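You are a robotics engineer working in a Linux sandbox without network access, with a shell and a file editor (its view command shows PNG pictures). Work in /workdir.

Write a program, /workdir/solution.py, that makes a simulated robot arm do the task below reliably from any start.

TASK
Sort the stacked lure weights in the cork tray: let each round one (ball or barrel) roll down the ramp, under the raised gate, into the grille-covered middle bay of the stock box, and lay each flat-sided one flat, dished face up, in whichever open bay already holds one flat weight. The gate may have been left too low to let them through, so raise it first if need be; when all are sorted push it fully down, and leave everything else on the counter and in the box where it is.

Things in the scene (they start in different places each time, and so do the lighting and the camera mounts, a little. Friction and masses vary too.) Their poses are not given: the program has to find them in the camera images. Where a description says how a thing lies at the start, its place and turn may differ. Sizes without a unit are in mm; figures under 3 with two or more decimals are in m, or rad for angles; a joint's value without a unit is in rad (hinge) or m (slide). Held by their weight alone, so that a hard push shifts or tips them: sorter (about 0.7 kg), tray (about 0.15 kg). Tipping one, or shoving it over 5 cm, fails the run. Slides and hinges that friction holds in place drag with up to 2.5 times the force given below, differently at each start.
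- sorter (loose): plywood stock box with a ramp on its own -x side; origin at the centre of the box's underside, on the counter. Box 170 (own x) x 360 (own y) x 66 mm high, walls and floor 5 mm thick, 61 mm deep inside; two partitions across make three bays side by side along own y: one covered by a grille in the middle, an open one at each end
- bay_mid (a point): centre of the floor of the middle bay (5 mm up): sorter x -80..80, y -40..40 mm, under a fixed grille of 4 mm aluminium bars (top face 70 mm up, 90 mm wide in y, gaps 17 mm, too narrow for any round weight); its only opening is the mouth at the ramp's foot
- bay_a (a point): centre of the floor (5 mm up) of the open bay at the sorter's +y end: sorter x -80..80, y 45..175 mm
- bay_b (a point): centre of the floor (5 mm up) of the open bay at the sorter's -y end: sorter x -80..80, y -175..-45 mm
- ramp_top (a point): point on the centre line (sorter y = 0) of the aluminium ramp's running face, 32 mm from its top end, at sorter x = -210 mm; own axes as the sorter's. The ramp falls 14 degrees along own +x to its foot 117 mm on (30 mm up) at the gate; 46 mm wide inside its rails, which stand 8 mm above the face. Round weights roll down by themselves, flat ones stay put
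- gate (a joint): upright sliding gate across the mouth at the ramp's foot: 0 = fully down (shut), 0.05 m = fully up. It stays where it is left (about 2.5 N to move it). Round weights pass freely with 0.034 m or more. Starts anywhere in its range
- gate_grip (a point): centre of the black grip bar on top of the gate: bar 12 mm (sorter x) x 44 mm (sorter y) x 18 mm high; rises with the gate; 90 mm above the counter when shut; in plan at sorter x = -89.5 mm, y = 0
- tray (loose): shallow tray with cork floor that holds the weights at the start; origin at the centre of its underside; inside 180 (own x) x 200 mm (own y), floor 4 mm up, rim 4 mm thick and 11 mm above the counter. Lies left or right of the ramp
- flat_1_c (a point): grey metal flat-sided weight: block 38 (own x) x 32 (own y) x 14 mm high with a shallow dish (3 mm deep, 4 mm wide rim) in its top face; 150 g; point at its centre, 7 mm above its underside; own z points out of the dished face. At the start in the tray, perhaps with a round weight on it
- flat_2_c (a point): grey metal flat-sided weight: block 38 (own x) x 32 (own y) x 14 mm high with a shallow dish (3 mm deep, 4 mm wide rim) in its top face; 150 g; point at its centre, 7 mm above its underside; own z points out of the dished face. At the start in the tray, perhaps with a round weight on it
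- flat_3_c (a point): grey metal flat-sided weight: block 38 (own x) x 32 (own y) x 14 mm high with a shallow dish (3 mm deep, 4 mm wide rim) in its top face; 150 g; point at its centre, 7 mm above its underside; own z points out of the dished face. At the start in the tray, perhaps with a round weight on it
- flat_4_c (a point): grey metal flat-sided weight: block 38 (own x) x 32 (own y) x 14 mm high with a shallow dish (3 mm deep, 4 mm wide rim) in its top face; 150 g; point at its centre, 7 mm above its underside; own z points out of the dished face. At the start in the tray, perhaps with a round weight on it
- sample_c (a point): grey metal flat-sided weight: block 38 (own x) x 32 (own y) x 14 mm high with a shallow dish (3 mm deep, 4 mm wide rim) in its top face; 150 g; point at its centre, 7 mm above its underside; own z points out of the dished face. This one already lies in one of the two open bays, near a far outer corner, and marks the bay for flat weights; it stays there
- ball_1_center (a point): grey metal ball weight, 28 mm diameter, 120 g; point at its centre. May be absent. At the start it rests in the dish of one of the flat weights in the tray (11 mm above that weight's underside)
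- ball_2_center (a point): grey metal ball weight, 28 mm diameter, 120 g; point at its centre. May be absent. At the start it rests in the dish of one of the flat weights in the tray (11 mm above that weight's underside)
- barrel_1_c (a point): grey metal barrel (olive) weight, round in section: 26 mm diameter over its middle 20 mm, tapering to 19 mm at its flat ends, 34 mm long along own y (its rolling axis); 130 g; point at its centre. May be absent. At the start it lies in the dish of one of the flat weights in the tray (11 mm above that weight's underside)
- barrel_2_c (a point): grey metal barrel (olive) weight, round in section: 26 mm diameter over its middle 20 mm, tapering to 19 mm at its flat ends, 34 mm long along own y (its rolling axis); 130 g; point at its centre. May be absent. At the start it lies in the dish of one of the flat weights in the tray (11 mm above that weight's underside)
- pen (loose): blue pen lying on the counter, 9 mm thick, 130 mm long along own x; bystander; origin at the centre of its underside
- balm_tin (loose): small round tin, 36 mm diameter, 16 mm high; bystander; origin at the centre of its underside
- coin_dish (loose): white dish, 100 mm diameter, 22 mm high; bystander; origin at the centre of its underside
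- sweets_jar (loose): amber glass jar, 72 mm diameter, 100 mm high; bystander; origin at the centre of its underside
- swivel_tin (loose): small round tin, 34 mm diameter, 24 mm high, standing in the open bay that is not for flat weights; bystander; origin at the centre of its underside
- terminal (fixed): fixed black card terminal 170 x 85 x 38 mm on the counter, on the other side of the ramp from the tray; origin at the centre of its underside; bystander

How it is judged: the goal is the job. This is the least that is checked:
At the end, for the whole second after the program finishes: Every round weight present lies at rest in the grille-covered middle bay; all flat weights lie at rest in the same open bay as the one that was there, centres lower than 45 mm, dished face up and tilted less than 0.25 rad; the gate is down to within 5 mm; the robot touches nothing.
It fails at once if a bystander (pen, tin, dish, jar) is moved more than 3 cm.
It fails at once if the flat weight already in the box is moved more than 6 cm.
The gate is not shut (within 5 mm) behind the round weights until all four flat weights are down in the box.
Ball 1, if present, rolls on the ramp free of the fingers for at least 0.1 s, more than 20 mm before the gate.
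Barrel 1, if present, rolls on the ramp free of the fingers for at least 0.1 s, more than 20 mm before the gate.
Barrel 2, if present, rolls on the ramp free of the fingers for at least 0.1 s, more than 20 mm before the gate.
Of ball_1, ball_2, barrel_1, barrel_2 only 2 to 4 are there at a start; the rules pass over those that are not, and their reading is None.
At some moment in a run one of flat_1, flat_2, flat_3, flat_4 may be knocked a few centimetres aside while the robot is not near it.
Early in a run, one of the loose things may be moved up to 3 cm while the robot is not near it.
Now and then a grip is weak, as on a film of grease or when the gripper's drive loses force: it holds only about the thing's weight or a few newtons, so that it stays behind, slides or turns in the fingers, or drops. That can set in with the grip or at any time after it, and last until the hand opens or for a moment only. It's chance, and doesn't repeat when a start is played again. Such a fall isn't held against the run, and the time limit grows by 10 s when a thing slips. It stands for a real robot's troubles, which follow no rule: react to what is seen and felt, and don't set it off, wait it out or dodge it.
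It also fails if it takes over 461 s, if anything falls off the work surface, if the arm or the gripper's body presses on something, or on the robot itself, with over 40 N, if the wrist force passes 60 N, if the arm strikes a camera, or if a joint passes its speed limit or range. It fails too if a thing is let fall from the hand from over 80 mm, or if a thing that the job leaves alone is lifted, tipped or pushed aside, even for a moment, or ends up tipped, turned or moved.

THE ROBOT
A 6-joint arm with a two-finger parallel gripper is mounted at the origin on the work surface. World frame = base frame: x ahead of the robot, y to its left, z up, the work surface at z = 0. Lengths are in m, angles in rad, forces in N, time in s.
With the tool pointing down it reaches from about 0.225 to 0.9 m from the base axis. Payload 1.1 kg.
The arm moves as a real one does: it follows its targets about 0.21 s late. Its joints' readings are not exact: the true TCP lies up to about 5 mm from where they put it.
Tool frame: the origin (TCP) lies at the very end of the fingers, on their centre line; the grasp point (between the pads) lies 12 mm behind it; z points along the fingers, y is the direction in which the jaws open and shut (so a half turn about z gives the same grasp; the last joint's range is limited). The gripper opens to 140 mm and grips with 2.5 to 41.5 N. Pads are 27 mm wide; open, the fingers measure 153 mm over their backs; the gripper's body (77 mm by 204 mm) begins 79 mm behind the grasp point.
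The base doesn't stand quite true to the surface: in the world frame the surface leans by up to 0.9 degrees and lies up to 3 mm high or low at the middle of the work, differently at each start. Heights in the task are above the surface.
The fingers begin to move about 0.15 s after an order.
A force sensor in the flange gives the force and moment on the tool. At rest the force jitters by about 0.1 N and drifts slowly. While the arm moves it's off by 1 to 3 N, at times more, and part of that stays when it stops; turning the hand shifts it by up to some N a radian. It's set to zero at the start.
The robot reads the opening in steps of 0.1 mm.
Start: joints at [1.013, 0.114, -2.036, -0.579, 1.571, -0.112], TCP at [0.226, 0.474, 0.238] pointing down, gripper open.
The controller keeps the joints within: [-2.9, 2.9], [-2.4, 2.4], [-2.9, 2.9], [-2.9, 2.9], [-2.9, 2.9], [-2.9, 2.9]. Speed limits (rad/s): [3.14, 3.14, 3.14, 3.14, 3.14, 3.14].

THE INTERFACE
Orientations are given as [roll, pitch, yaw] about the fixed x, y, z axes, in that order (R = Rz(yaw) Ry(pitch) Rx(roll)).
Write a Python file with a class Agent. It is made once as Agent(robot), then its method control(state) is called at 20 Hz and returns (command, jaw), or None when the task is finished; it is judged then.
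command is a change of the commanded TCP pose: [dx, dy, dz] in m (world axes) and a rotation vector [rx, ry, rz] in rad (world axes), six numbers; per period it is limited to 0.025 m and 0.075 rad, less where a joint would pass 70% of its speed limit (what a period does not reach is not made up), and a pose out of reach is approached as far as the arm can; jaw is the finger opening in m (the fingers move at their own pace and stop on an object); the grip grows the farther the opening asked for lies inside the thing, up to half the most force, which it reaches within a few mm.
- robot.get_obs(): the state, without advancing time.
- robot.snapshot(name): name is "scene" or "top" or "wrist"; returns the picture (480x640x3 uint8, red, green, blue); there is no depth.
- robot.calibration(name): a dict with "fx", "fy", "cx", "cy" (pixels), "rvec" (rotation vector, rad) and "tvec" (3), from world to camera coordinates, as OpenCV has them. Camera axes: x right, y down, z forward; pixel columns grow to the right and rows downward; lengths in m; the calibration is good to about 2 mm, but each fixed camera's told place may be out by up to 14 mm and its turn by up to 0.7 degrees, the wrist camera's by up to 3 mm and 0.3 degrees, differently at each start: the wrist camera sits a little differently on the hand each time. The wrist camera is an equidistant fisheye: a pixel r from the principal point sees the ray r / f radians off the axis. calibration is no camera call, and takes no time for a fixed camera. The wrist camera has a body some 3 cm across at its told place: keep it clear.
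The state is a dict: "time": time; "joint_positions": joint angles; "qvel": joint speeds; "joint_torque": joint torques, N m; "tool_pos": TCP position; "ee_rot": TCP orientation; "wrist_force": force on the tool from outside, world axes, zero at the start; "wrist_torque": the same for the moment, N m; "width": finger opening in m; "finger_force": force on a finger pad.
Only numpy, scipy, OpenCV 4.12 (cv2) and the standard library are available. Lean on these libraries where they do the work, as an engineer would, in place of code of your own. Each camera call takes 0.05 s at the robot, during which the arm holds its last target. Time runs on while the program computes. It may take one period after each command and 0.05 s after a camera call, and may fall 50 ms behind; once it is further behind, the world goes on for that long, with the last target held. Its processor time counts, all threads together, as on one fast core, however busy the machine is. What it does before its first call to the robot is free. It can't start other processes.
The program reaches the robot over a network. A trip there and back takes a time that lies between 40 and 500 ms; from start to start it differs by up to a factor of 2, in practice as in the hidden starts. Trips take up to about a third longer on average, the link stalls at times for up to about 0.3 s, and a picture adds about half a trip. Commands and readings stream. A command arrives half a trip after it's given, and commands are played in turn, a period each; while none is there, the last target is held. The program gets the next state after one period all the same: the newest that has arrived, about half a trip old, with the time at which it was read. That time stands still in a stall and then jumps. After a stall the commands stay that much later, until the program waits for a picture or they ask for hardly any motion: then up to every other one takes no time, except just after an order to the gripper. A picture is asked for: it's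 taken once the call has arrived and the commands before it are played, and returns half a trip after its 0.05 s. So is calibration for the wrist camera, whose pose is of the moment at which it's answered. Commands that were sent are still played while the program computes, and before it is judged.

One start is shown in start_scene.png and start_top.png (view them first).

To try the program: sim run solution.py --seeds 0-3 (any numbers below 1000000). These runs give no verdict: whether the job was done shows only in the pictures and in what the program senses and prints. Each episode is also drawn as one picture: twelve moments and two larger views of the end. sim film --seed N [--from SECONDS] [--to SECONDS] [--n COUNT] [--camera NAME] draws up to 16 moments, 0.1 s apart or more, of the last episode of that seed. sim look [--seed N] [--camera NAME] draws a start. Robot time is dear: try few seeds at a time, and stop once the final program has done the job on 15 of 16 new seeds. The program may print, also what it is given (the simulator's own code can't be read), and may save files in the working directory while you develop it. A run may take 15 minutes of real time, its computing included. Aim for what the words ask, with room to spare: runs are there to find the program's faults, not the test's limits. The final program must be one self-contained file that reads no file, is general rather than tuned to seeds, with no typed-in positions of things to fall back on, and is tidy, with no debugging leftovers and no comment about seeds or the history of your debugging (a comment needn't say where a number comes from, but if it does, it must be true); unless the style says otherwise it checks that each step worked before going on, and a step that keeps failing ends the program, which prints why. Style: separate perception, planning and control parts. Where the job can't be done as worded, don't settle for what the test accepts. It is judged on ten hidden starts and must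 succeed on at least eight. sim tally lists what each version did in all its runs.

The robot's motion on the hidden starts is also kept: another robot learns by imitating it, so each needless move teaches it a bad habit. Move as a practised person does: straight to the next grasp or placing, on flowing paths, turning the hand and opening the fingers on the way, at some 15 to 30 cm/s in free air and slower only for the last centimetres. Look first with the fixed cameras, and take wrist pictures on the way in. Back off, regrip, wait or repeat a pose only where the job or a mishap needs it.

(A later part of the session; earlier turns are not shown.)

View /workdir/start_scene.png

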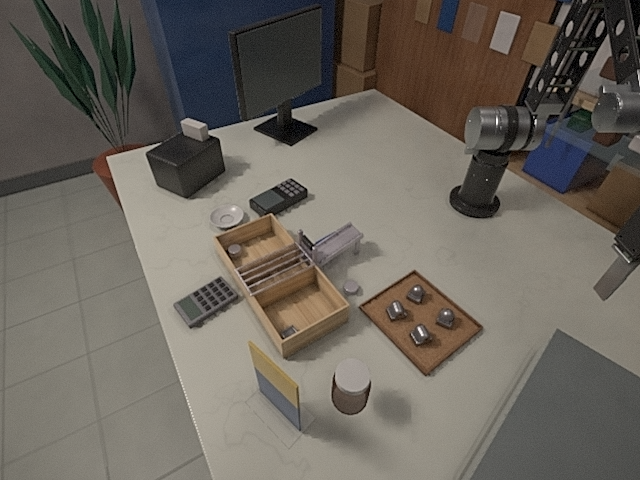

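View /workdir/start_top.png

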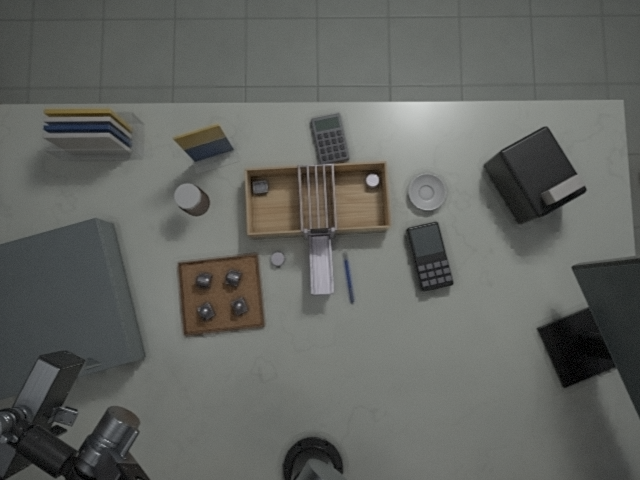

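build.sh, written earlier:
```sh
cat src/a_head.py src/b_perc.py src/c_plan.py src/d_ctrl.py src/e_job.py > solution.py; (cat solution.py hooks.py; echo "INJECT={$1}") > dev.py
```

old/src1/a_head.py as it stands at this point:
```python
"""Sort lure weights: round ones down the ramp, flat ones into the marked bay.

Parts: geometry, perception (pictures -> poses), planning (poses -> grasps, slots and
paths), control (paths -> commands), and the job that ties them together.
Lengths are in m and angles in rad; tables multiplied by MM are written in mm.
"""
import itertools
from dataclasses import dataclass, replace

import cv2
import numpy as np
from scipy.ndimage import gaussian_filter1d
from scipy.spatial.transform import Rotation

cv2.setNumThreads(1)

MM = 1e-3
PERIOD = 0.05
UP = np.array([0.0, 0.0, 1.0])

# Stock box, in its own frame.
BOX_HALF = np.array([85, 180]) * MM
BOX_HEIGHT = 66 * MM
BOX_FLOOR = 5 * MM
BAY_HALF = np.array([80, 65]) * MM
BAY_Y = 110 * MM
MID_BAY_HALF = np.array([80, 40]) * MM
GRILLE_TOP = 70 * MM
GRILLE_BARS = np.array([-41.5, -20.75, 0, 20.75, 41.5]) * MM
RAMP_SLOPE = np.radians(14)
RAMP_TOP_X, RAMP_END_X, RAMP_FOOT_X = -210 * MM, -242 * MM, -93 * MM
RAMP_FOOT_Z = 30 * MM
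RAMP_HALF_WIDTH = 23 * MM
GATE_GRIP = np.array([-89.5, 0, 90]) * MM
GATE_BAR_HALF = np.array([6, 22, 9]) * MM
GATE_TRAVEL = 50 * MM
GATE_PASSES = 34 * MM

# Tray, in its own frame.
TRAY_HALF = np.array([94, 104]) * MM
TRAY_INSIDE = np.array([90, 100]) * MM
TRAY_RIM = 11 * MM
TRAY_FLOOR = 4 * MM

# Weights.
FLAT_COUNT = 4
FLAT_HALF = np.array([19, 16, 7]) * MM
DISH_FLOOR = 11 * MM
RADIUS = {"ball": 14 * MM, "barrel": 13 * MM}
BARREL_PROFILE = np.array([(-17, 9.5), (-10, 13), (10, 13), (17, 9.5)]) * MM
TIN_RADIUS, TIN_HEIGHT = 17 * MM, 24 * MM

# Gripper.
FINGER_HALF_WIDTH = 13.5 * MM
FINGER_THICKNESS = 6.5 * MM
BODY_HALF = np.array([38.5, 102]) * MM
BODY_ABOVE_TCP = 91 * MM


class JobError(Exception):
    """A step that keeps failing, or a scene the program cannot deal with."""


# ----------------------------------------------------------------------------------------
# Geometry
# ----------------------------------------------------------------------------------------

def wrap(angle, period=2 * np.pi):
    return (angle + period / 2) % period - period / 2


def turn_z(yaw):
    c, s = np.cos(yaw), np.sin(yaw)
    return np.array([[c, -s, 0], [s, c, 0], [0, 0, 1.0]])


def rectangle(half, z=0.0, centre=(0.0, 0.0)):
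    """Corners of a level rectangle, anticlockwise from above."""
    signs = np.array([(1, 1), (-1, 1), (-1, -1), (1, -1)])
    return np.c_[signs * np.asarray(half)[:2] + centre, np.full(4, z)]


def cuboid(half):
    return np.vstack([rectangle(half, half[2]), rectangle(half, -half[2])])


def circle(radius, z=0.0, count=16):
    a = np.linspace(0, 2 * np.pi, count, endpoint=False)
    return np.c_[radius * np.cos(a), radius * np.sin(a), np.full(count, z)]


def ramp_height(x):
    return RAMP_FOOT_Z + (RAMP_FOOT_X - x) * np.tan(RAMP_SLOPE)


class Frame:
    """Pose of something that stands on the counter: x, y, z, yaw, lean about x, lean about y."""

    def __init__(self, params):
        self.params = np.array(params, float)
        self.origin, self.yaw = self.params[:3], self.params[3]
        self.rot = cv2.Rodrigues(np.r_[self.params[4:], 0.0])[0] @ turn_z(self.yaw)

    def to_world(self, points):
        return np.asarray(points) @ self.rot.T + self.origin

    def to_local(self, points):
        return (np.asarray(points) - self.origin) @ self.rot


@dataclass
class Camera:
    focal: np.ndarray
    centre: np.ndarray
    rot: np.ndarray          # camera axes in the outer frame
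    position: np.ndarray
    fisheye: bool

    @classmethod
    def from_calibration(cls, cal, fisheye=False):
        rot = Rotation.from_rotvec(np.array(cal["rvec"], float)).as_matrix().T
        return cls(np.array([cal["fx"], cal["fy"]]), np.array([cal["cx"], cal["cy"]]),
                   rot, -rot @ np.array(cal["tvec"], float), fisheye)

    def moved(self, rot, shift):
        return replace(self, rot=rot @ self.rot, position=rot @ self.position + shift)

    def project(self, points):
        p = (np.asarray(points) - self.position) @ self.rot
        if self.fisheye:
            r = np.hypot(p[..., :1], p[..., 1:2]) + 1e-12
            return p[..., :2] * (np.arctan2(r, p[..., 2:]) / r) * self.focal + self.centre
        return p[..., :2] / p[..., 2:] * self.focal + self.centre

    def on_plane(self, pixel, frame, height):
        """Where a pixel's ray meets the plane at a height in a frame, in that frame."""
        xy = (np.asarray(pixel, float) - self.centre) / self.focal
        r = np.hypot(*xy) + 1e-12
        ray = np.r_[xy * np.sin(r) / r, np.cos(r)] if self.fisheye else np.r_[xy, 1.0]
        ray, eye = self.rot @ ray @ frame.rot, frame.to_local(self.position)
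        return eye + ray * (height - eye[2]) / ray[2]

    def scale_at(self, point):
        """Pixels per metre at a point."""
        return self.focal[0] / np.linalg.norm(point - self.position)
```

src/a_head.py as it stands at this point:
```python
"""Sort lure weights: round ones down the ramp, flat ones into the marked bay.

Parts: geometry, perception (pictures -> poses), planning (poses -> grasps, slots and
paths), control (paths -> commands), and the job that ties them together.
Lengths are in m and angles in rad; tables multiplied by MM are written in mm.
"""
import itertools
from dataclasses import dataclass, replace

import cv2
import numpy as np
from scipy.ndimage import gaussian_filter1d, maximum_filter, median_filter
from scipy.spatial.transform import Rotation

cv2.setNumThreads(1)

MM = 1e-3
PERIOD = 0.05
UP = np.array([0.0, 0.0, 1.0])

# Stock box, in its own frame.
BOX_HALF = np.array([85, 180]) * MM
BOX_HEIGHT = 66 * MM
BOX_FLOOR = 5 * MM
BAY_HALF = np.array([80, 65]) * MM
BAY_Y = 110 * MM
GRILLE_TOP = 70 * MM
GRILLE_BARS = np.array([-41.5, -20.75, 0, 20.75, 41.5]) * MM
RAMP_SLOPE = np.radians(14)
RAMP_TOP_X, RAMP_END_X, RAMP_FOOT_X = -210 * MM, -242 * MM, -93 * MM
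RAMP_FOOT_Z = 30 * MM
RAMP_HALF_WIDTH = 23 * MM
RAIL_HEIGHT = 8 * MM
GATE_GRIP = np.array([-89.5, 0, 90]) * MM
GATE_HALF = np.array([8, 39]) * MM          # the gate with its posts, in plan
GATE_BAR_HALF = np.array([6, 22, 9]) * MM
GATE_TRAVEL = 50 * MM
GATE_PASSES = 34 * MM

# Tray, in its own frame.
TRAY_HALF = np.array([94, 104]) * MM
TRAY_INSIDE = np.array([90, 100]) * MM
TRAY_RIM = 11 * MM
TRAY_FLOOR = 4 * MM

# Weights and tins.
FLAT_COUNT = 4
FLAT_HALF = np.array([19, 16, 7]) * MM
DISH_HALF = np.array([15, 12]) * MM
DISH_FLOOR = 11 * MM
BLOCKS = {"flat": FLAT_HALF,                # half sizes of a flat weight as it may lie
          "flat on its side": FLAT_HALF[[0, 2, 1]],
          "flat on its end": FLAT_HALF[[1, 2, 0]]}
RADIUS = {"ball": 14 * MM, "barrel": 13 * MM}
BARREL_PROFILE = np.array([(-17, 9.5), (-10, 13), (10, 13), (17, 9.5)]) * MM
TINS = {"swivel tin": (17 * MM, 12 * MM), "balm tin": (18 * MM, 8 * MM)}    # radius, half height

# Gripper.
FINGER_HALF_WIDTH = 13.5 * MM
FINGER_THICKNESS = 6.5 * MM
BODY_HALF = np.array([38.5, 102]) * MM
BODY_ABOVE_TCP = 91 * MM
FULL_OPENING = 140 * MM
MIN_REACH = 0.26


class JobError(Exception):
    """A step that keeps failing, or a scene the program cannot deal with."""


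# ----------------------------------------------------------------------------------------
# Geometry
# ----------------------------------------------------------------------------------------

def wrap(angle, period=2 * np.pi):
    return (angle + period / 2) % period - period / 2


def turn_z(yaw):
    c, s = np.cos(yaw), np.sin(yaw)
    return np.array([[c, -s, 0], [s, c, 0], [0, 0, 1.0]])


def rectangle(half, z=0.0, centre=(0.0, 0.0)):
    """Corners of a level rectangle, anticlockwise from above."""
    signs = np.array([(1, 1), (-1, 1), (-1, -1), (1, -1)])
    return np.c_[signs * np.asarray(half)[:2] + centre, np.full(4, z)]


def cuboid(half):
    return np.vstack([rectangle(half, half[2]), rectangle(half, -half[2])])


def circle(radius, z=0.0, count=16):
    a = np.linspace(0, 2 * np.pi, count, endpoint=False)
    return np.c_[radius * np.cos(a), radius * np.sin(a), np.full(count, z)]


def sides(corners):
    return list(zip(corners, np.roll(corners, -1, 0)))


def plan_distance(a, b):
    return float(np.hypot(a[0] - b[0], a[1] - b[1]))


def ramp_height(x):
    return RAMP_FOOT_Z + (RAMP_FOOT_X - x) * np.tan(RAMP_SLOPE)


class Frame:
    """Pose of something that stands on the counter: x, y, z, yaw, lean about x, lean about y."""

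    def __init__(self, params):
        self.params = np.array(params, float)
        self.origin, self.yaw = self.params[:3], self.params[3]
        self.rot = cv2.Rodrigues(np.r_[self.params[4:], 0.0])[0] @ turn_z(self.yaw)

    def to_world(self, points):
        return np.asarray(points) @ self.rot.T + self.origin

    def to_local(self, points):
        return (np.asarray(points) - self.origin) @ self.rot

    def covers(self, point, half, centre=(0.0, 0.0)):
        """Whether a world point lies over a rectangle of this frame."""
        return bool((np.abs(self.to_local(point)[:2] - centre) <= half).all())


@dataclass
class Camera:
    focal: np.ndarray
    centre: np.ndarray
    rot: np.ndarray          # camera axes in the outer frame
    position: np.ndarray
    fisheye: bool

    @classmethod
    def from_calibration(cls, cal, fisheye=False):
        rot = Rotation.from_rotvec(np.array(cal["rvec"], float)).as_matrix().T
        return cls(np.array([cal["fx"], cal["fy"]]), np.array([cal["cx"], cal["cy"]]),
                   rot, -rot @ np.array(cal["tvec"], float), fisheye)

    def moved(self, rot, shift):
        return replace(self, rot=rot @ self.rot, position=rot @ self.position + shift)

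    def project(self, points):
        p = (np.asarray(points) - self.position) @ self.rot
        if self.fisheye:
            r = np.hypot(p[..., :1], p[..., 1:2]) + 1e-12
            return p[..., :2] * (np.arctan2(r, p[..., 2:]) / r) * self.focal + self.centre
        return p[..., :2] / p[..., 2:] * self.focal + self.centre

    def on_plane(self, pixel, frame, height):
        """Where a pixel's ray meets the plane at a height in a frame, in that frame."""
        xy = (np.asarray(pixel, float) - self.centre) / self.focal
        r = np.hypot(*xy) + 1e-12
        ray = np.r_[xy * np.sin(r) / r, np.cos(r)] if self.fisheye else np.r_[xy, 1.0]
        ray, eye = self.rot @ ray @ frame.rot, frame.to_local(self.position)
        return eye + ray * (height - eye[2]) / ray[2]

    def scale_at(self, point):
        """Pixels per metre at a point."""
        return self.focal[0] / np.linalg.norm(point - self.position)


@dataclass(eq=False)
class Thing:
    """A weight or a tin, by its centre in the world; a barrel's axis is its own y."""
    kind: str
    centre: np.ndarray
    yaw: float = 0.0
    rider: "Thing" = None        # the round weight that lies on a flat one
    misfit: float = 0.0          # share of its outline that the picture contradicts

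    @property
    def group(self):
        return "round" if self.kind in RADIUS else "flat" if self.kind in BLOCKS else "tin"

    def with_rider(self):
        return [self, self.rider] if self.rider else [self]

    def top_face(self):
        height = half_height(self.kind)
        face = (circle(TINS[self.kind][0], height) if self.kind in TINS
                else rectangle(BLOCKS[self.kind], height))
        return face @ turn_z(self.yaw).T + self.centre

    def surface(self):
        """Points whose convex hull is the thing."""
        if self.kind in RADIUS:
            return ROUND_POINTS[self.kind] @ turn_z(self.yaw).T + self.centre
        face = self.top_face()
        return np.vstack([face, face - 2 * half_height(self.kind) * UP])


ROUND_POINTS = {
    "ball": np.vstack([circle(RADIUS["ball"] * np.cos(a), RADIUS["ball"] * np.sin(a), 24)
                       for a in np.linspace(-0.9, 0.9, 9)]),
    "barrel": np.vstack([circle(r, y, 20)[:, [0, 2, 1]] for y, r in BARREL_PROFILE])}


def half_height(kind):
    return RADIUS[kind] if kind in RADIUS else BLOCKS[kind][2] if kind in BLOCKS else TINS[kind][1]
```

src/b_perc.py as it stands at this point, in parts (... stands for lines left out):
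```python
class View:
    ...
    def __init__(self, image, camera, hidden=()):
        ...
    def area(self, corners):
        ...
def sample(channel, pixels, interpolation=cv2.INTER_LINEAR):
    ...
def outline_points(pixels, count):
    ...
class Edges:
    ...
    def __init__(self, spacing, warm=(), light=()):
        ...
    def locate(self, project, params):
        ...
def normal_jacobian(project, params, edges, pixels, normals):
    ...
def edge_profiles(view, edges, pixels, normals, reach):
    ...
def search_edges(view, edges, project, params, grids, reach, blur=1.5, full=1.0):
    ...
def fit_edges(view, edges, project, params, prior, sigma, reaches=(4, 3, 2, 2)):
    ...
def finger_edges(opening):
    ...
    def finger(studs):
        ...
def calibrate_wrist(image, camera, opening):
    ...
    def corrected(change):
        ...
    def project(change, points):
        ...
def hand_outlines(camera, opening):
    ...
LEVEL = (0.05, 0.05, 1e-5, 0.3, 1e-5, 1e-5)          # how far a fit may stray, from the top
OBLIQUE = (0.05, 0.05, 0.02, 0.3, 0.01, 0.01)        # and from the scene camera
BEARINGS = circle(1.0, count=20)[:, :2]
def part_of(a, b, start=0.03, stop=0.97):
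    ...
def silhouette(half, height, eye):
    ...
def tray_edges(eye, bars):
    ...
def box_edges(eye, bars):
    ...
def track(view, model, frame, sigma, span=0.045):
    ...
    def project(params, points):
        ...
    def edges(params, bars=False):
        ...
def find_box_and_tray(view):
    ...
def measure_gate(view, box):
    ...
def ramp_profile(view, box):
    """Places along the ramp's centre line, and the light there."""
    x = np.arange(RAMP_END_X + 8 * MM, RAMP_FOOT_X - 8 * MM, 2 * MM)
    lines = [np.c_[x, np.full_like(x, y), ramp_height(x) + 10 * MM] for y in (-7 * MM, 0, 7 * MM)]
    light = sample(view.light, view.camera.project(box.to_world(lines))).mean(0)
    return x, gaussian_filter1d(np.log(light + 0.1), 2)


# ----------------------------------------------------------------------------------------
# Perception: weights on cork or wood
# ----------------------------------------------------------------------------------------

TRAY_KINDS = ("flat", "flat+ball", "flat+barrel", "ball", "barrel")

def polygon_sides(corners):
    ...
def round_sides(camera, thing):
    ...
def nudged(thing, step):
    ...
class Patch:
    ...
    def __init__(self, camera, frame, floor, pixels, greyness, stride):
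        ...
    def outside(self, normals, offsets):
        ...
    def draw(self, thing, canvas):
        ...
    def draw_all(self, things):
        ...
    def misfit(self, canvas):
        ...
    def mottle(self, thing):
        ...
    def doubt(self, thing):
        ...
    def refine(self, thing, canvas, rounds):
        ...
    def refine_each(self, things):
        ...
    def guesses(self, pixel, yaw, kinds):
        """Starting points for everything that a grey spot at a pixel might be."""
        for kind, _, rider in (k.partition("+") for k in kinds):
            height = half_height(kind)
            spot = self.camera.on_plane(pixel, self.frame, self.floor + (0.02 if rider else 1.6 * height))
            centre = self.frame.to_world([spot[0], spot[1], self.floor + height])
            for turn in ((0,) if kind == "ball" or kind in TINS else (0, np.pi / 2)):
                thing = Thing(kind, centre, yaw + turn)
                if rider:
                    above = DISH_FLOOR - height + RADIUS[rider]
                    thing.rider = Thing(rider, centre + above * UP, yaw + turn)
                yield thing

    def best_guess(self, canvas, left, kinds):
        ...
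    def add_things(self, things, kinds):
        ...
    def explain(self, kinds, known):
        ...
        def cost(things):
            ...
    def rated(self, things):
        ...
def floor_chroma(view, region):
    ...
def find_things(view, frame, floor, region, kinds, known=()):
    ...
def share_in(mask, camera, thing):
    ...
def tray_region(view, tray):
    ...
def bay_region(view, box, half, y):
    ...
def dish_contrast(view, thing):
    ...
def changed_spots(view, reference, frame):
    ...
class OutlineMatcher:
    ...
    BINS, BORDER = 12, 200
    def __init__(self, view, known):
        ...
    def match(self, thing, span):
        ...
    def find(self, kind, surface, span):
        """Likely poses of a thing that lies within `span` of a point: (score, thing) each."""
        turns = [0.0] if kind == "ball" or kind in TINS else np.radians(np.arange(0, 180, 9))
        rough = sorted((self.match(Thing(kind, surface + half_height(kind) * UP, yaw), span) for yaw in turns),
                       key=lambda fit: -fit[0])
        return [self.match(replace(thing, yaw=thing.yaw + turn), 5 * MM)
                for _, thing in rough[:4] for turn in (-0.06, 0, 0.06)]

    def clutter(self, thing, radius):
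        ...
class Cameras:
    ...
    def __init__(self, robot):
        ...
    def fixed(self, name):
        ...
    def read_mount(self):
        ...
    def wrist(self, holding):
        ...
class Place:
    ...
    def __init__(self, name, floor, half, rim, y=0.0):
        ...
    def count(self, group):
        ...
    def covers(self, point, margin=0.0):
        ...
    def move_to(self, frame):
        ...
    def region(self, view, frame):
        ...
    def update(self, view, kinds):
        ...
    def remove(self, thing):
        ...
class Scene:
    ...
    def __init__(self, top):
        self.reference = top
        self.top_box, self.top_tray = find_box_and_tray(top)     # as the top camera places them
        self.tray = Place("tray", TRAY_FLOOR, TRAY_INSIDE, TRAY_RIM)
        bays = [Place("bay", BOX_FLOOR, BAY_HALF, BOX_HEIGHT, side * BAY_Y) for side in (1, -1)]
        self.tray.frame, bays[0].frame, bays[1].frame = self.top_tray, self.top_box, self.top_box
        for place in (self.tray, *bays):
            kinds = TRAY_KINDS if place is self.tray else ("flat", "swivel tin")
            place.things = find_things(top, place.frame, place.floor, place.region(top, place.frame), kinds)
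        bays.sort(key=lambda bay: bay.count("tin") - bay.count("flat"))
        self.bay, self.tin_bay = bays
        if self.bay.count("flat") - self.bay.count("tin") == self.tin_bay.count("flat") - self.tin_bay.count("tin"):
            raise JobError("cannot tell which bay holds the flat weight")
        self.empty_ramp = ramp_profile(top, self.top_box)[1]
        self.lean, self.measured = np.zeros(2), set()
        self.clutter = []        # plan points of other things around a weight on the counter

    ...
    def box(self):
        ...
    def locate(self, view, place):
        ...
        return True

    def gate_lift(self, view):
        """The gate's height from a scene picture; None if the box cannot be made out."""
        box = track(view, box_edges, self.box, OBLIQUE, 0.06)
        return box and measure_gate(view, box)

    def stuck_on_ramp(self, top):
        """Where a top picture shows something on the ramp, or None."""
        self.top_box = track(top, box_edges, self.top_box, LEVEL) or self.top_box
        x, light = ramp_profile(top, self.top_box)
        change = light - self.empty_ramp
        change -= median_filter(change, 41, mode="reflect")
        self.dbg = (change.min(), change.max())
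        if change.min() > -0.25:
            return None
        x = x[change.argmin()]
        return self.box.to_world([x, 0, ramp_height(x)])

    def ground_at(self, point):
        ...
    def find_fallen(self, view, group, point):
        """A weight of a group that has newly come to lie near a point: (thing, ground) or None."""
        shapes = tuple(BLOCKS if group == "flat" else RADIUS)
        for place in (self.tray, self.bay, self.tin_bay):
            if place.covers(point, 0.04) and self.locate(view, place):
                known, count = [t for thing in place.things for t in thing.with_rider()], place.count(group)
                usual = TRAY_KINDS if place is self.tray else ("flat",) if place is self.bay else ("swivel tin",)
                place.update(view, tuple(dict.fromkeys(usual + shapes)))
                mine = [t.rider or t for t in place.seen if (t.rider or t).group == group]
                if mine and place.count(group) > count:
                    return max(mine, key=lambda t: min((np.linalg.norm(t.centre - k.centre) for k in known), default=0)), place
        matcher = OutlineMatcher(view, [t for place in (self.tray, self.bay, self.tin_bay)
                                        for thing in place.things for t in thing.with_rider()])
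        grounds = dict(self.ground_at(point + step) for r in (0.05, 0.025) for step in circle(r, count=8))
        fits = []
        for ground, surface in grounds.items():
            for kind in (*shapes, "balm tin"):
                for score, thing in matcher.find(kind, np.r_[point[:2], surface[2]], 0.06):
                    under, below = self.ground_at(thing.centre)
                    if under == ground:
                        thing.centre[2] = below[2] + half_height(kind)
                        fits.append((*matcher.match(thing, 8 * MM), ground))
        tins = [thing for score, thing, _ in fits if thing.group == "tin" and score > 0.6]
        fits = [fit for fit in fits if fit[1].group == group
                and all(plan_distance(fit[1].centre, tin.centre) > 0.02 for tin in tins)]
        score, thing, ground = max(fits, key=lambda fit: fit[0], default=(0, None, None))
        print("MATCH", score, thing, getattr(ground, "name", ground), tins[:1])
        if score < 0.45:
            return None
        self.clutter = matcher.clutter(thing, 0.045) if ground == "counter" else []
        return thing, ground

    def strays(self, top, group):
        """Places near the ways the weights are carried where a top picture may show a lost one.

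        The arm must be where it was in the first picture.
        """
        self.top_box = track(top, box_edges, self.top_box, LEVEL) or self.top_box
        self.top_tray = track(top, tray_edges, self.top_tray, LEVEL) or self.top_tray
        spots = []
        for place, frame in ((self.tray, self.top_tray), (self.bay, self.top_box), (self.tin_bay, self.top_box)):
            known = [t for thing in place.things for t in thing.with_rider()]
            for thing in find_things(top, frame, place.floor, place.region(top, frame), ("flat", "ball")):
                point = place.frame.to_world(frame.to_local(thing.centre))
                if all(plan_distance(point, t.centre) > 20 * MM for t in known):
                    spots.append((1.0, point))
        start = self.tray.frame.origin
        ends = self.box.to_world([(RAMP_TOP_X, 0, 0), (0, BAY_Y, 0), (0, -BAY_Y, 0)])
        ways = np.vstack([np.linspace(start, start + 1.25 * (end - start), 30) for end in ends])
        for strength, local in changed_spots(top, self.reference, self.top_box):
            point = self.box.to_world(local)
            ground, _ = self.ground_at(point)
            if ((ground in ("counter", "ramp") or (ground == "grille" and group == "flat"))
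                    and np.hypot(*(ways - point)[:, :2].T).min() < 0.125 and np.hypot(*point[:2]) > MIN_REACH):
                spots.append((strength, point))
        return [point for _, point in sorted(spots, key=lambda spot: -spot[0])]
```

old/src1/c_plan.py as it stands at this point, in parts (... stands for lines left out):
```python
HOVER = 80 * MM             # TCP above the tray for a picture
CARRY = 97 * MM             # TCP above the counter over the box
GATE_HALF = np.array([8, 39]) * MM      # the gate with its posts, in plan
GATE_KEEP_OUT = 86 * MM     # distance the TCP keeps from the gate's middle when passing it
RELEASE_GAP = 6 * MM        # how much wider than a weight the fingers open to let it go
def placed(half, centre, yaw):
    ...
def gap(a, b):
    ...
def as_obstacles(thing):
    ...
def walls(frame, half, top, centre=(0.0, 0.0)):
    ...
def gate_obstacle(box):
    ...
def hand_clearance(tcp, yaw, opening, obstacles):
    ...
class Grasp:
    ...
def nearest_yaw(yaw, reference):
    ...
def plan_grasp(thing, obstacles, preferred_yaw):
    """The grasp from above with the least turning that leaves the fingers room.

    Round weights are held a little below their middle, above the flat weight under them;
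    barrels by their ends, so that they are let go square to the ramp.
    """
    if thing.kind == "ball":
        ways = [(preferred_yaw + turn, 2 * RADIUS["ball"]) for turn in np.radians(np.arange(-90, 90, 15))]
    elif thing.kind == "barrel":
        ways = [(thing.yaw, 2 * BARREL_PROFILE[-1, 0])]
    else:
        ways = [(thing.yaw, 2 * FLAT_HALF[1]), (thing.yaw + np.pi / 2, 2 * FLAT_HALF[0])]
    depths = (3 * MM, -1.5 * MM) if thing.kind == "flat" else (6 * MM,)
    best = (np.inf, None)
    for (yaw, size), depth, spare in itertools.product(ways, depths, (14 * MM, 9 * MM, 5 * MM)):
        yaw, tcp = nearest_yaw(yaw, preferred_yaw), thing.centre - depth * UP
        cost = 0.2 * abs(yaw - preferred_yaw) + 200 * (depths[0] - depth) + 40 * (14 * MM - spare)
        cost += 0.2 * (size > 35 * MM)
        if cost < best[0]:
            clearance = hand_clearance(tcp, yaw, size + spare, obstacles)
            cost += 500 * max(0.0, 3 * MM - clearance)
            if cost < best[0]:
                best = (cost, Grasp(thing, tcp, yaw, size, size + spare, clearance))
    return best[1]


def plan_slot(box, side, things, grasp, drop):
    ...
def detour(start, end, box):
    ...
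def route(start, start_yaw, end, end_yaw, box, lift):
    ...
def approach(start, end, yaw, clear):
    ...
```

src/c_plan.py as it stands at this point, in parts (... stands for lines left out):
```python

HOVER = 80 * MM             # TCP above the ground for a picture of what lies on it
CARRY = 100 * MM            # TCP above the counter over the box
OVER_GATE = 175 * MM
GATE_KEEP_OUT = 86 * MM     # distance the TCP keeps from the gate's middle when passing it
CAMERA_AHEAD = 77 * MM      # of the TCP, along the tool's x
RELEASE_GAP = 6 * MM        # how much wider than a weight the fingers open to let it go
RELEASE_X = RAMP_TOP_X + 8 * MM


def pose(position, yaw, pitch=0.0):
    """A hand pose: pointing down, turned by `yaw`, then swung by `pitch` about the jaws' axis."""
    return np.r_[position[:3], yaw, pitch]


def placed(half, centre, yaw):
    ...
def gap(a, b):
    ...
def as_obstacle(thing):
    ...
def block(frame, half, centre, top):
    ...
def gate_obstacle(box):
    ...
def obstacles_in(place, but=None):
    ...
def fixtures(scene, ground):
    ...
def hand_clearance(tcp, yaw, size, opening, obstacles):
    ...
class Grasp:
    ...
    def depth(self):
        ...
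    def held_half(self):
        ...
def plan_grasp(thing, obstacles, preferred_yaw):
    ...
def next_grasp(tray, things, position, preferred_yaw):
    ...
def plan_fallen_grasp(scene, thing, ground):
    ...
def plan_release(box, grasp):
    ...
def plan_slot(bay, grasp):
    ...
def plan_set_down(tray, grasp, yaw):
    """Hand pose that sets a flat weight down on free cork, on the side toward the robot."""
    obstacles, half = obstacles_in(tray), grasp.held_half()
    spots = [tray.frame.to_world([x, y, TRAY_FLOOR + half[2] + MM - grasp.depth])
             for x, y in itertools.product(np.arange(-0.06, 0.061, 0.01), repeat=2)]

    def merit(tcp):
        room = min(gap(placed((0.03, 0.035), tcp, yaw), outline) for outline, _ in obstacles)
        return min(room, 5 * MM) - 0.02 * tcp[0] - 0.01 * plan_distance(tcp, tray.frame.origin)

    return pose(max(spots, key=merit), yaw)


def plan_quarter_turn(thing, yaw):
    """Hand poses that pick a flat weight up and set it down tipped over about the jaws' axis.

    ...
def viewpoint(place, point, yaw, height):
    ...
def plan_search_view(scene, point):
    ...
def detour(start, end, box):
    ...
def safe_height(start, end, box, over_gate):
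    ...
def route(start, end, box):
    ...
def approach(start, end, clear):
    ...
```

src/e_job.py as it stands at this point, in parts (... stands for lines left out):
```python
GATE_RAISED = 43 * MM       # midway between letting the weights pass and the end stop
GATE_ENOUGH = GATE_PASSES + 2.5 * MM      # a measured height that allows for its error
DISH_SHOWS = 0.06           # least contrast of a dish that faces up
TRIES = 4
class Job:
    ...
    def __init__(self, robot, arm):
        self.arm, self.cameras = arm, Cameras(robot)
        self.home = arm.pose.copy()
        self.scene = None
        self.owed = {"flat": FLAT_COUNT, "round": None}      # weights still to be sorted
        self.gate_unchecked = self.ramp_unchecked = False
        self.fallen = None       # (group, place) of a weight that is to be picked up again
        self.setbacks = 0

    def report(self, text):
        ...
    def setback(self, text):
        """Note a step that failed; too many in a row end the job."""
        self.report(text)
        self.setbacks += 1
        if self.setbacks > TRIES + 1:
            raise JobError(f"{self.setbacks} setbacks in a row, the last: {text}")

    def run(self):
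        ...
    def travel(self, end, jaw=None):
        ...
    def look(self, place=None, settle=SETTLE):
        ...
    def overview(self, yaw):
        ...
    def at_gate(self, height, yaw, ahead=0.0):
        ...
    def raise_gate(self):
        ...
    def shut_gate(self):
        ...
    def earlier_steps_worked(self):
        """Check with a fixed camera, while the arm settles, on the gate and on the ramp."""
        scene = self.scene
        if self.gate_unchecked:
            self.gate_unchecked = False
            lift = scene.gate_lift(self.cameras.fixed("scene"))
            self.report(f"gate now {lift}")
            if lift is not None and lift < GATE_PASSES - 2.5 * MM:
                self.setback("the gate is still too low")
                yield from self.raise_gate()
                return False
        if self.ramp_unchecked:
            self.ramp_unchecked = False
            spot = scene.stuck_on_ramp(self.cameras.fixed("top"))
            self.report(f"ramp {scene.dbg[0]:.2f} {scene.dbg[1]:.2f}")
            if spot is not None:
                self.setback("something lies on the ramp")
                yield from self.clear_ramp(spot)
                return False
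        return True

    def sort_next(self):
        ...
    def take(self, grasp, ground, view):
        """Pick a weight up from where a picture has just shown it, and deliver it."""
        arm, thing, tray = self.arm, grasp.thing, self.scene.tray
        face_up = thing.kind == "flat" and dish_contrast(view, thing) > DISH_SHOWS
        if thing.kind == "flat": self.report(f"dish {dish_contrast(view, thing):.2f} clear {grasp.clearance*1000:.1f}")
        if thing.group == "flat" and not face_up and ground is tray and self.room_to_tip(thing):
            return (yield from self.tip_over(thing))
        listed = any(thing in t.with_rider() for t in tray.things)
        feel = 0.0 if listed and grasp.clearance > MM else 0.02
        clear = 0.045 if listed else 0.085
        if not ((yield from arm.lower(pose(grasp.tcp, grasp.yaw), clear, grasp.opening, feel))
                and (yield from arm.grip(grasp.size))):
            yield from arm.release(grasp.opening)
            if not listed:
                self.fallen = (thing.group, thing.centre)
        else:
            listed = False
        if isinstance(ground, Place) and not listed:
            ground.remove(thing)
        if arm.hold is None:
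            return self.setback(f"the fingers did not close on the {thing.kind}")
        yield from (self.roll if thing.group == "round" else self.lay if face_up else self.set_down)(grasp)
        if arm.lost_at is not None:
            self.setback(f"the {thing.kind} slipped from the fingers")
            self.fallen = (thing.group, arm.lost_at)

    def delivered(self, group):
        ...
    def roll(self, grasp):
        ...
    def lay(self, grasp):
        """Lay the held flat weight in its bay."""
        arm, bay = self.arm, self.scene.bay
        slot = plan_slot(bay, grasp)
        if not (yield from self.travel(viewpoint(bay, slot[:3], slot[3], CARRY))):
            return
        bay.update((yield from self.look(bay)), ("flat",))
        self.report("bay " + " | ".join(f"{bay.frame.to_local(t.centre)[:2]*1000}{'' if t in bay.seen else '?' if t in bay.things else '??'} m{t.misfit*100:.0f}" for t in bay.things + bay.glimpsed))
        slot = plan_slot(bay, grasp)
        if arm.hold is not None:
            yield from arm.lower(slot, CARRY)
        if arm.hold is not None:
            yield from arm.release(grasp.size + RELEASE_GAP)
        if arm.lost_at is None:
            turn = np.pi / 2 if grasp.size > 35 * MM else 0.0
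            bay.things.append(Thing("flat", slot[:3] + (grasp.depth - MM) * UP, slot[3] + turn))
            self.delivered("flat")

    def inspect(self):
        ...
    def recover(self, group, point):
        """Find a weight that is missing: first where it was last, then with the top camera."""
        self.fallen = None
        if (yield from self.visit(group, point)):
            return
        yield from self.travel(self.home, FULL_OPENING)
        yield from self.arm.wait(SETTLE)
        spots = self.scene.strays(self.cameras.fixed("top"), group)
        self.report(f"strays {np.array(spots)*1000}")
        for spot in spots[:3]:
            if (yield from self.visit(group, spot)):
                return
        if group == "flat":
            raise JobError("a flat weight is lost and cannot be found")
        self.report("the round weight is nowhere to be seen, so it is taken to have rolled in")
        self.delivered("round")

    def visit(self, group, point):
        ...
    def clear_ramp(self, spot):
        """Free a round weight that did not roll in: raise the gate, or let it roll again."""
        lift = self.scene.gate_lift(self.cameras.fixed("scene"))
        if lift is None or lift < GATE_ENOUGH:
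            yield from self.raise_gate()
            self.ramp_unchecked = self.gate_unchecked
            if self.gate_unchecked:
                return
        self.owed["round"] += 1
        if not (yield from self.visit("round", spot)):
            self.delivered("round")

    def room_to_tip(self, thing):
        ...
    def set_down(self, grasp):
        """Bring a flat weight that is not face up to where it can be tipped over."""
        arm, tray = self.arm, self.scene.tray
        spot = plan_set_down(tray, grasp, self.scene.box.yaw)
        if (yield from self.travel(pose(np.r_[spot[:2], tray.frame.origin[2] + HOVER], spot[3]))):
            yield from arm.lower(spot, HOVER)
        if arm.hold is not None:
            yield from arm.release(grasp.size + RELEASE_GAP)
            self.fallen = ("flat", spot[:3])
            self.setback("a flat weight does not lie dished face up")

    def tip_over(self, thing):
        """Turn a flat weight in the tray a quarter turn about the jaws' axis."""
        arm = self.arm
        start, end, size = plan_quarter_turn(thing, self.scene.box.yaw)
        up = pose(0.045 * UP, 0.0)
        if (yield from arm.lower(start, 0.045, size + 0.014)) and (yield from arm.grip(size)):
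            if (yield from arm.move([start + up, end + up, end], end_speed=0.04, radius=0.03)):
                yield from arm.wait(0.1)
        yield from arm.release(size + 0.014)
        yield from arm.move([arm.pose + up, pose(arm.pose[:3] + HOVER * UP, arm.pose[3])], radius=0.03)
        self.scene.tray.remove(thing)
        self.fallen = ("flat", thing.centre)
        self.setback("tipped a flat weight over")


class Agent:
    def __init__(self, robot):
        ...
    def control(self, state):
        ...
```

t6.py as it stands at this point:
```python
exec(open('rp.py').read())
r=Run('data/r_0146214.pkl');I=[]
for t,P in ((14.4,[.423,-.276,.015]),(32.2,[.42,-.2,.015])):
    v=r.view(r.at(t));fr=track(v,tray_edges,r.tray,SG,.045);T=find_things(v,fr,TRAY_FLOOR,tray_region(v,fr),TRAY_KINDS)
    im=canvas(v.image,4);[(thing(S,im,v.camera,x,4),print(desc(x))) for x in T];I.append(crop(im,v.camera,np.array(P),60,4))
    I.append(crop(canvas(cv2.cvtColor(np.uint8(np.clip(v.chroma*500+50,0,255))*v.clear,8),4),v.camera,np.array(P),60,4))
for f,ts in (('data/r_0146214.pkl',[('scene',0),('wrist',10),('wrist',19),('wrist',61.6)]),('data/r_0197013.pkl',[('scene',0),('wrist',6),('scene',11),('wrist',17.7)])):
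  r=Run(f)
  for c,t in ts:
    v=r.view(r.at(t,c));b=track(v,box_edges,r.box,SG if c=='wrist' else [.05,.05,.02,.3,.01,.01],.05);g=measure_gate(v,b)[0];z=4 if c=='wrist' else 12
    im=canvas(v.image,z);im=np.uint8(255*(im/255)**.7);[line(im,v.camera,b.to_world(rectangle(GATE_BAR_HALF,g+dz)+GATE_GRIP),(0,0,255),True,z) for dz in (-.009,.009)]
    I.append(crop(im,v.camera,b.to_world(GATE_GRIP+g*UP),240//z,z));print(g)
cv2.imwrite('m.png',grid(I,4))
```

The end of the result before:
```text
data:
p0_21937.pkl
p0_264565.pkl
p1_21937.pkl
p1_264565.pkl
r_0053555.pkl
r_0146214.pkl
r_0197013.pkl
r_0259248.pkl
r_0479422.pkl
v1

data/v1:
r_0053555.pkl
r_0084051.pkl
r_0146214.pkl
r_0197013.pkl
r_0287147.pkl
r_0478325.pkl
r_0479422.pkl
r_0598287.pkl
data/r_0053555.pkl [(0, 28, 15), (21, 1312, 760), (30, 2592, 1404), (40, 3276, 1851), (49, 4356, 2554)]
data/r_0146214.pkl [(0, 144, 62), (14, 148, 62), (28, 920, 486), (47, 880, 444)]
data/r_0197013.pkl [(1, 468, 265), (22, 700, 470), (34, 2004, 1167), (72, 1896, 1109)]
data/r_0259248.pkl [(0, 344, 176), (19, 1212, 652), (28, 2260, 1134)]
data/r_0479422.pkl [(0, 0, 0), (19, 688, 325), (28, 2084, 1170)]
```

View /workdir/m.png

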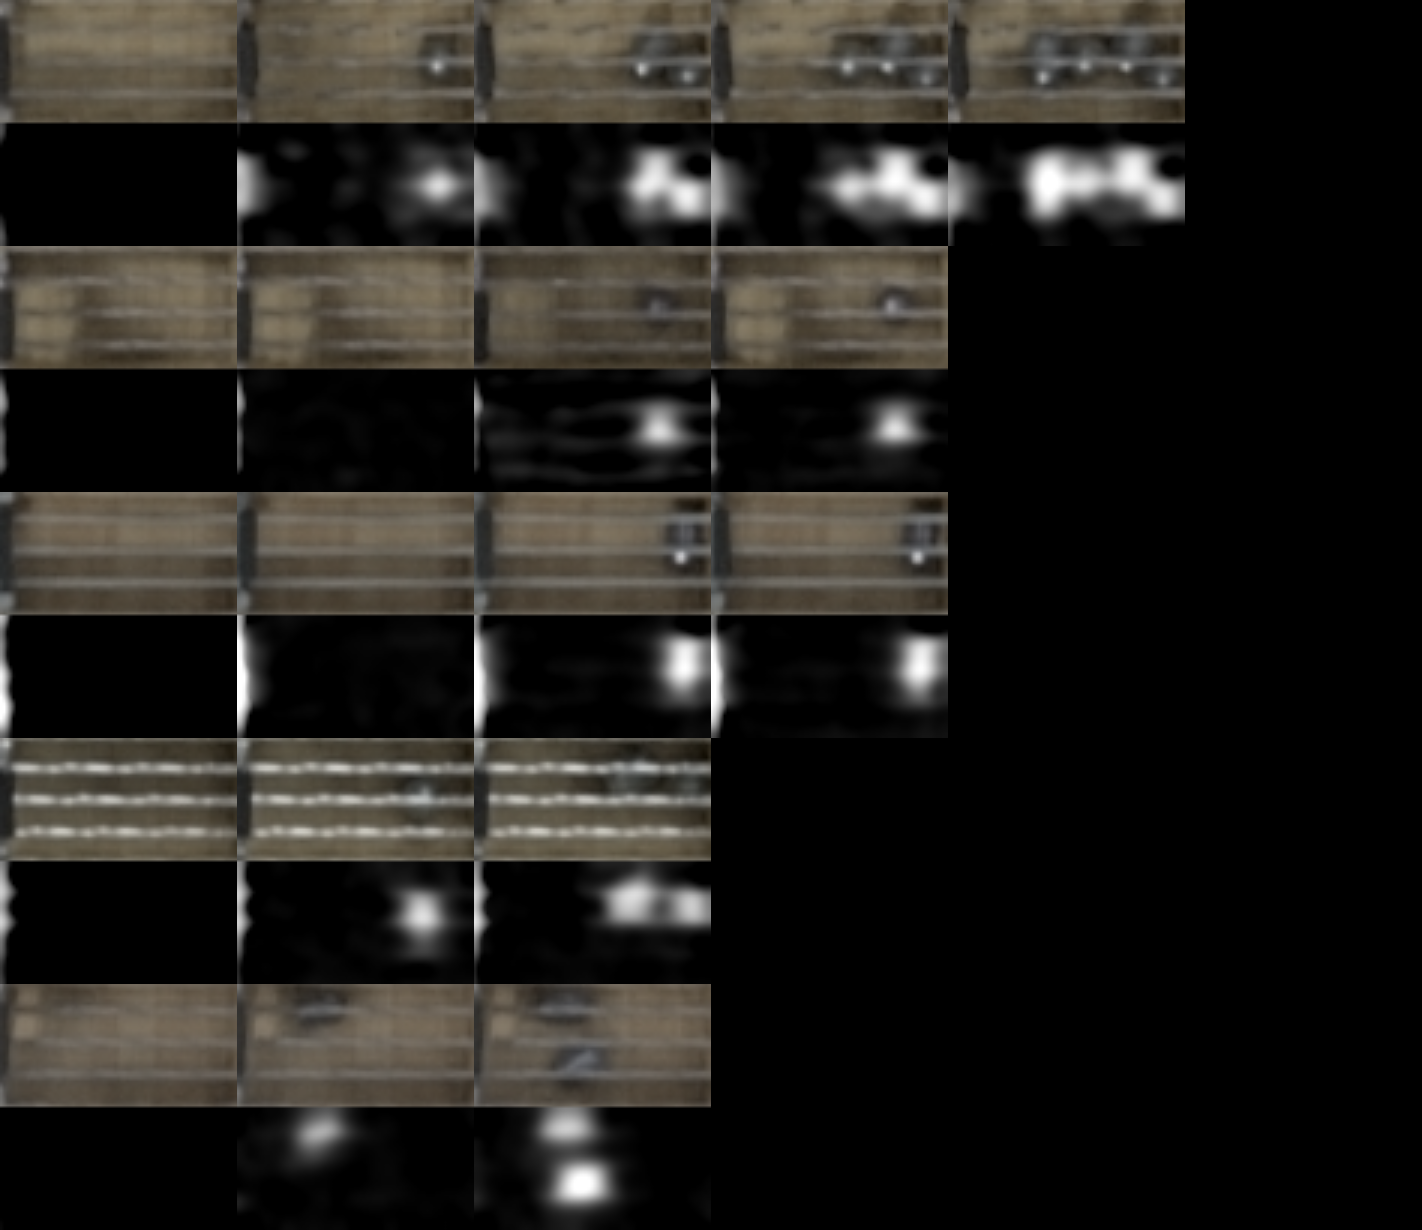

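```bash
cd /workdir && cat > ed1.py <<'E'
import re
def sub(f,a,b,n=1):
    s=open(f).read(); assert s.count(a)>=1,(f,a); assert n==0 or s.count(a)==n,(f,a,s.count(a)); open(f,'w').write(s.replace(a,b))
A,B,C,D,J=['src/'+x for x in('a_head.py','b_perc.py','c_plan.py','d_ctrl.py','e_job.py')]
E
cat > ed2.py <<'E'
from ed1 import *
sub(A,'RADIUS = {"ball": 14 * MM, "barrel": 13 * MM}','RADIUS = {"ball": 14 * MM, "barrel": 13 * MM, "barrel on its end": 13 * MM}')
sub(A,'''for y, r in BARREL_PROFILE])}


def half_height(kind):
''','''for y, r in BARREL_PROFILE]),
    "barrel on its end": np.vstack([circle(r, z, 20) for z, r in BARREL_PROFILE])}


def half_height(kind):
    if kind == "barrel on its end":
        return BARREL_PROFILE[-1, 0]
''')
sub(A,'''

def half_height(kind):''','''

def turns_matter(kind):
    return kind == "barrel" or kind in BLOCKS


def half_height(kind):''')
sub(B,'((0,) if kind == "ball" or kind in TINS else (0, np.pi / 2))','((0, np.pi / 2) if turns_matter(kind) else (0,))')
sub(B,'turns = [0.0] if kind == "ball" or kind in TINS else np.radians(np.arange(0, 180, 9))','turns = np.radians(np.arange(0, 180, 9)) if turns_matter(kind) else [0.0]')
sub(B,'''    return x, gaussian_filter1d(np.log(light + 0.1), 2)
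''','''    return x, gaussian_filter1d(np.log(light + 0.1), 2)


def middle_bay_chroma(view, box):
    """The middle bay as the top camera sees it past the gate, in cells of 2 mm."""
    x, y = np.meshgrid(np.arange(-56, 80, 2) * MM, np.arange(-40, 41, 2) * MM)
    points = box.to_world(np.stack([x, y, np.full_like(x, BOX_FLOOR + RADIUS["ball"])], -1))
    return cv2.GaussianBlur(sample(view.chroma, view.camera.project(points)), (0, 0), 2)
''')
sub(B,'''        self.empty_ramp = ramp_profile(top, self.top_box)[1]
''','''        self.empty_ramp = ramp_profile(top, self.top_box)[1]
        self.empty_middle_bay, self.metal_in_middle_bay = middle_bay_chroma(top, self.top_box), 0.0
''')
sub(B,'''    def stuck_on_ramp(self, top):
        """Where a top picture shows something on the ramp, or None."""
        self.top_box = track(top, box_edges, self.top_box, LEVEL) or self.top_box
''','''    def follow_box(self, top):
        """Keep up with the box in a new top picture."""
        self.top_box = track(top, box_edges, self.top_box, LEVEL) or self.top_box

    def rolled_in(self, top):
        """Whether a top picture shows more metal under the grille than there was before."""
        greyness = 1 - middle_bay_chroma(top, self.top_box) / np.maximum(self.empty_middle_bay, 0.05)
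        area = np.clip(greyness - np.percentile(greyness, 30) - 0.1, 0, 1).sum() * (2 * MM) ** 2
        print("DBG grille", round(area*1e6), round((area-self.metal_in_middle_bay)*1e6))
        if area < self.metal_in_middle_bay + 130 * MM ** 2:
            return False
        self.metal_in_middle_bay = area
        return True

    def stuck_on_ramp(self, top):
        """Where a top picture shows something on the ramp, or None."""
''')
sub(B,'''        self.dbg = (change.min(), change.max())
''','''        print("DBG ramp %.2f" % change.min())
''')
sub(B,'''        self.top_box = track(top, box_edges, self.top_box, LEVEL) or self.top_box
        self.top_tray =''','''        self.top_tray =''')
sub(B,'''            for kind in (*shapes, "balm tin"):
''','''            for kind in ((*shapes, "balm tin") if ground not in ("grille", "ramp") else
                         [k for k in shapes if " on its " not in k or ground == "ramp"]):
''')
sub(B,'''        print("MATCH", score, thing, getattr(ground, "name", ground), tins[:1])
        if score < 0.45:''','''        print("DBG MATCH", sorted({(f[1].kind,getattr(f[2],'name',f[2])):(round(f[0],2),f[1].kind,getattr(f[2],'name',f[2]),(f[1].centre*1000).round().tolist()) for f in sorted(fits,key=lambda f:f[0])}.values())[::-1][:4], len(tins))
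        if score < 0.4:''')
sub(C,'''    if thing.kind == "ball":
        outline = circle(1.05 * RADIUS["ball"], count=8)[:, :2] + thing.centre[:2]
    elif thing.kind == "barrel":
        outline = placed((RADIUS["barrel"], BARREL_PROFILE[-1, 0]), thing.centre, thing.yaw)
''','''    if thing.kind == "barrel":
        outline = placed((RADIUS["barrel"], BARREL_PROFILE[-1, 0]), thing.centre, thing.yaw)
    elif thing.kind in RADIUS:
        outline = circle(1.05 * RADIUS[thing.kind], count=8)[:, :2] + thing.centre[:2]
''')
sub(C,'''    if thing.kind == "ball":
        turns = np.radians(sorted(range(-90, 90, 15), key=abs))
        ways, depths = [(preferred_yaw + t, 2 * RADIUS["ball"]) for t in turns], (6, 3)
    elif thing.kind == "barrel":
        ways, depths = [(thing.yaw, 2 * BARREL_PROFILE[-1, 0])], (6, 3, -2.5)
''','''    if thing.kind == "barrel":
        ways, depths = [(thing.yaw, 2 * BARREL_PROFILE[-1, 0])], (6, 3, -2.5)
    elif thing.kind in RADIUS:
        turns = np.radians(sorted(range(-90, 90, 15), key=abs))
        ways, depths = [(preferred_yaw + t, 2 * RADIUS[thing.kind]) for t in turns], (6, 3)
''')
sub(C,'''    """Hand pose that sets a flat weight down on free cork, on the side toward the robot."""
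    obstacles, half = obstacles_in(tray), grasp.held_half()
    spots = [tray.frame.to_world([x, y, TRAY_FLOOR + half[2] + MM - grasp.depth])
''','''    """Hand pose that sets a weight down on free cork, on the side toward the robot.

    An upright barrel is let go leaning, so that it falls over on its side.
    """
    obstacles, below = obstacles_in(tray), half_height(grasp.thing.kind) - grasp.depth
    lean = TOPPLE if grasp.thing.kind == "barrel on its end" else 0.0
    height = TRAY_FLOOR + MM + below * np.cos(lean) + BARREL_PROFILE[0, 1] * np.sin(abs(lean))
    spots = [tray.frame.to_world([x, y, height])
''')
sub(C,'return pose(max(spots, key=merit), yaw)','return pose(max(spots, key=merit), yaw, lean)')
sub(C,'RELEASE_X = RAMP_TOP_X + 8 * MM\n','RELEASE_X = RAMP_TOP_X + 8 * MM\nTOPPLE = -0.7               # hand pitch, camera upward, at which an upright barrel falls over\n')
sub(J,'''            spot = scene.stuck_on_ramp(self.cameras.fixed("top"))
            self.report(f"ramp {scene.dbg[0]:.2f} {scene.dbg[1]:.2f}")
            if spot is not None:
                self.setback("something lies on the ramp")
                yield from self.clear_ramp(spot)
                return False
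''','''            top = self.cameras.fixed("top")
            scene.follow_box(top)
            spot = scene.stuck_on_ramp(top)
            if not scene.rolled_in(top):
                self.setback("the round weight has not arrived under the grille")
                yield from self.clear_ramp(spot)
                return False
''')
sub(J,'''        """Free a round weight that did not roll in: raise the gate, or let it roll again."""
        lift = self.scene.gate_lift(self.cameras.fixed("scene"))
        if lift is None or lift < GATE_ENOUGH:
            yield from self.raise_gate()
            self.ramp_unchecked = self.gate_unchecked
            if self.gate_unchecked:
                return
        self.owed["round"] += 1
        if not (yield from self.visit("round", spot)):
            self.delivered("round")
''','''        """Deal with a round weight that did not roll in: raise the gate, or fetch the weight."""
        if spot is not None:
            lift = self.scene.gate_lift(self.cameras.fixed("scene"))
            if lift is None or lift < GATE_ENOUGH:
                yield from self.raise_gate()
            if self.gate_unchecked:
                self.ramp_unchecked = True
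                return
        else:
            x = (RELEASE_X + RAMP_FOOT_X) / 2
            spot = self.scene.box.to_world([x, 0, ramp_height(x)])
        self.owed["round"] += 1
        self.fallen = ("round", spot)
''')
sub(J,'''        spots = self.scene.strays(self.cameras.fixed("top"), group)
        self.report(f"strays {np.array(spots)*1000}")
        for spot in spots[:3]:
            if (yield from self.visit(group, spot)):
                return
        if group == "flat":
            raise JobError("a flat weight is lost and cannot be found")
        self.report("the round weight is nowhere to be seen, so it is taken to have rolled in")
        self.delivered("round")
''','''        top = self.cameras.fixed("top")
        scene.follow_box(top)
        if group == "round" and scene.rolled_in(top):
            self.report("it has rolled in after all")
            return self.delivered("round")
        spots = scene.strays(top, group)
        print("DBG strays", np.array(spots)*1000)
        for spot in spots[:3]:
            if (yield from self.visit(group, spot)):
                return
        if group == "flat" or scene.ground_at(point)[0] != "ramp":
            raise JobError(f"a {group} weight is lost and cannot be found")
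        self.report("it left the ramp and lies nowhere else, so it is taken to be behind the gate")
        self.delivered("round")
''')
sub(J,'''        self.fallen = None
        if (yield from self.visit(group, point)):''','''        scene, self.fallen = self.scene, None
        if (yield from self.visit(group, point)):''')
sub(J,'''        bay.update((yield from self.look(bay)), ("flat",))
''','''        view = yield from self.look(bay)
        if arm.hold is None:
            return
        bay.update(view, ("flat",))
''')
sub(J,'''        slot = plan_slot(bay, grasp)
        if arm.hold is not None:
            yield from arm.lower(slot, CARRY)
''','''        slot = plan_slot(bay, grasp)
        yield from arm.lower(slot, CARRY)
''')
sub(J,'''        yield from (self.roll if thing.group == "round" else self.lay if face_up else self.set_down)(grasp)
''','''        rolls = thing.kind in ("ball", "barrel")
        yield from (self.roll if rolls else self.lay if face_up else self.set_down)(grasp)
''')
sub(J,'''        """Bring a flat weight that is not face up to where it can be tipped over."""
        arm, tray = self.arm, self.scene.tray''','''        """Bring a weight that is the wrong way up back to the tray, to be tipped over."""
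        arm, tray = self.arm, self.scene.tray''')
sub(J,'''            self.fallen = ("flat", spot[:3])
            self.setback("a flat weight does not lie dished face up")
''','''            self.fallen = (grasp.thing.group, spot[:3])
            self.setback(f"set down a {grasp.thing.group} weight that was the wrong way up")
        yield from self.straighten()

    def straighten(self):
        """Rise from the tray and point the hand down again."""
        start = self.arm.pose
        if start[4]:
            yield from self.arm.move([start + pose(0.04 * UP, 0.0), pose(start[:3] + HOVER * UP, start[3])],
                                     radius=0.03)
''')
sub(J,'''        yield from arm.move([arm.pose + up, pose(arm.pose[:3] + HOVER * UP, arm.pose[3])], radius=0.03)
''','''        yield from self.straighten()
''')
sub(J,'if self.setbacks > TRIES + 1:','if self.setbacks >= 2 * TRIES:')
E
python3 ed2.py && sh build.sh && python3 - <<'E'
exec(open('rp.py').read())
r=Run('data/r_0146214.pkl');print(r.mount.position*1000)
print(orientation([0,0,0,0,-.7]).as_matrix()@r.mount.position*1000, orientation([0,0,0,0,.785]).as_matrix()@r.mount.position*1000)
v=r.view(r.at(10.6));m=OutlineMatcher(v,[])
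for k in RADIUS: print(k,max(m.find(k,np.array([.46,0,0.001]),.06),key=lambda f:f[0])[0],max(m.find(k,np.array([.46,0,0.001]),.06),key=lambda f:f[0])[1].centre*1000)
E
```

```text
[  76.02   -2.63 -174.48]
[-54.26   2.63 182.42] [177.1    2.63  69.69]
ball 0.2564491927623749 [461.38  -1.58  15.  ]
barrel 0.21334651112556458 [465.9   -1.16  14.  ]
barrel on its end 0.28695419430732727 [460.53  -2.96  18.  ]
```

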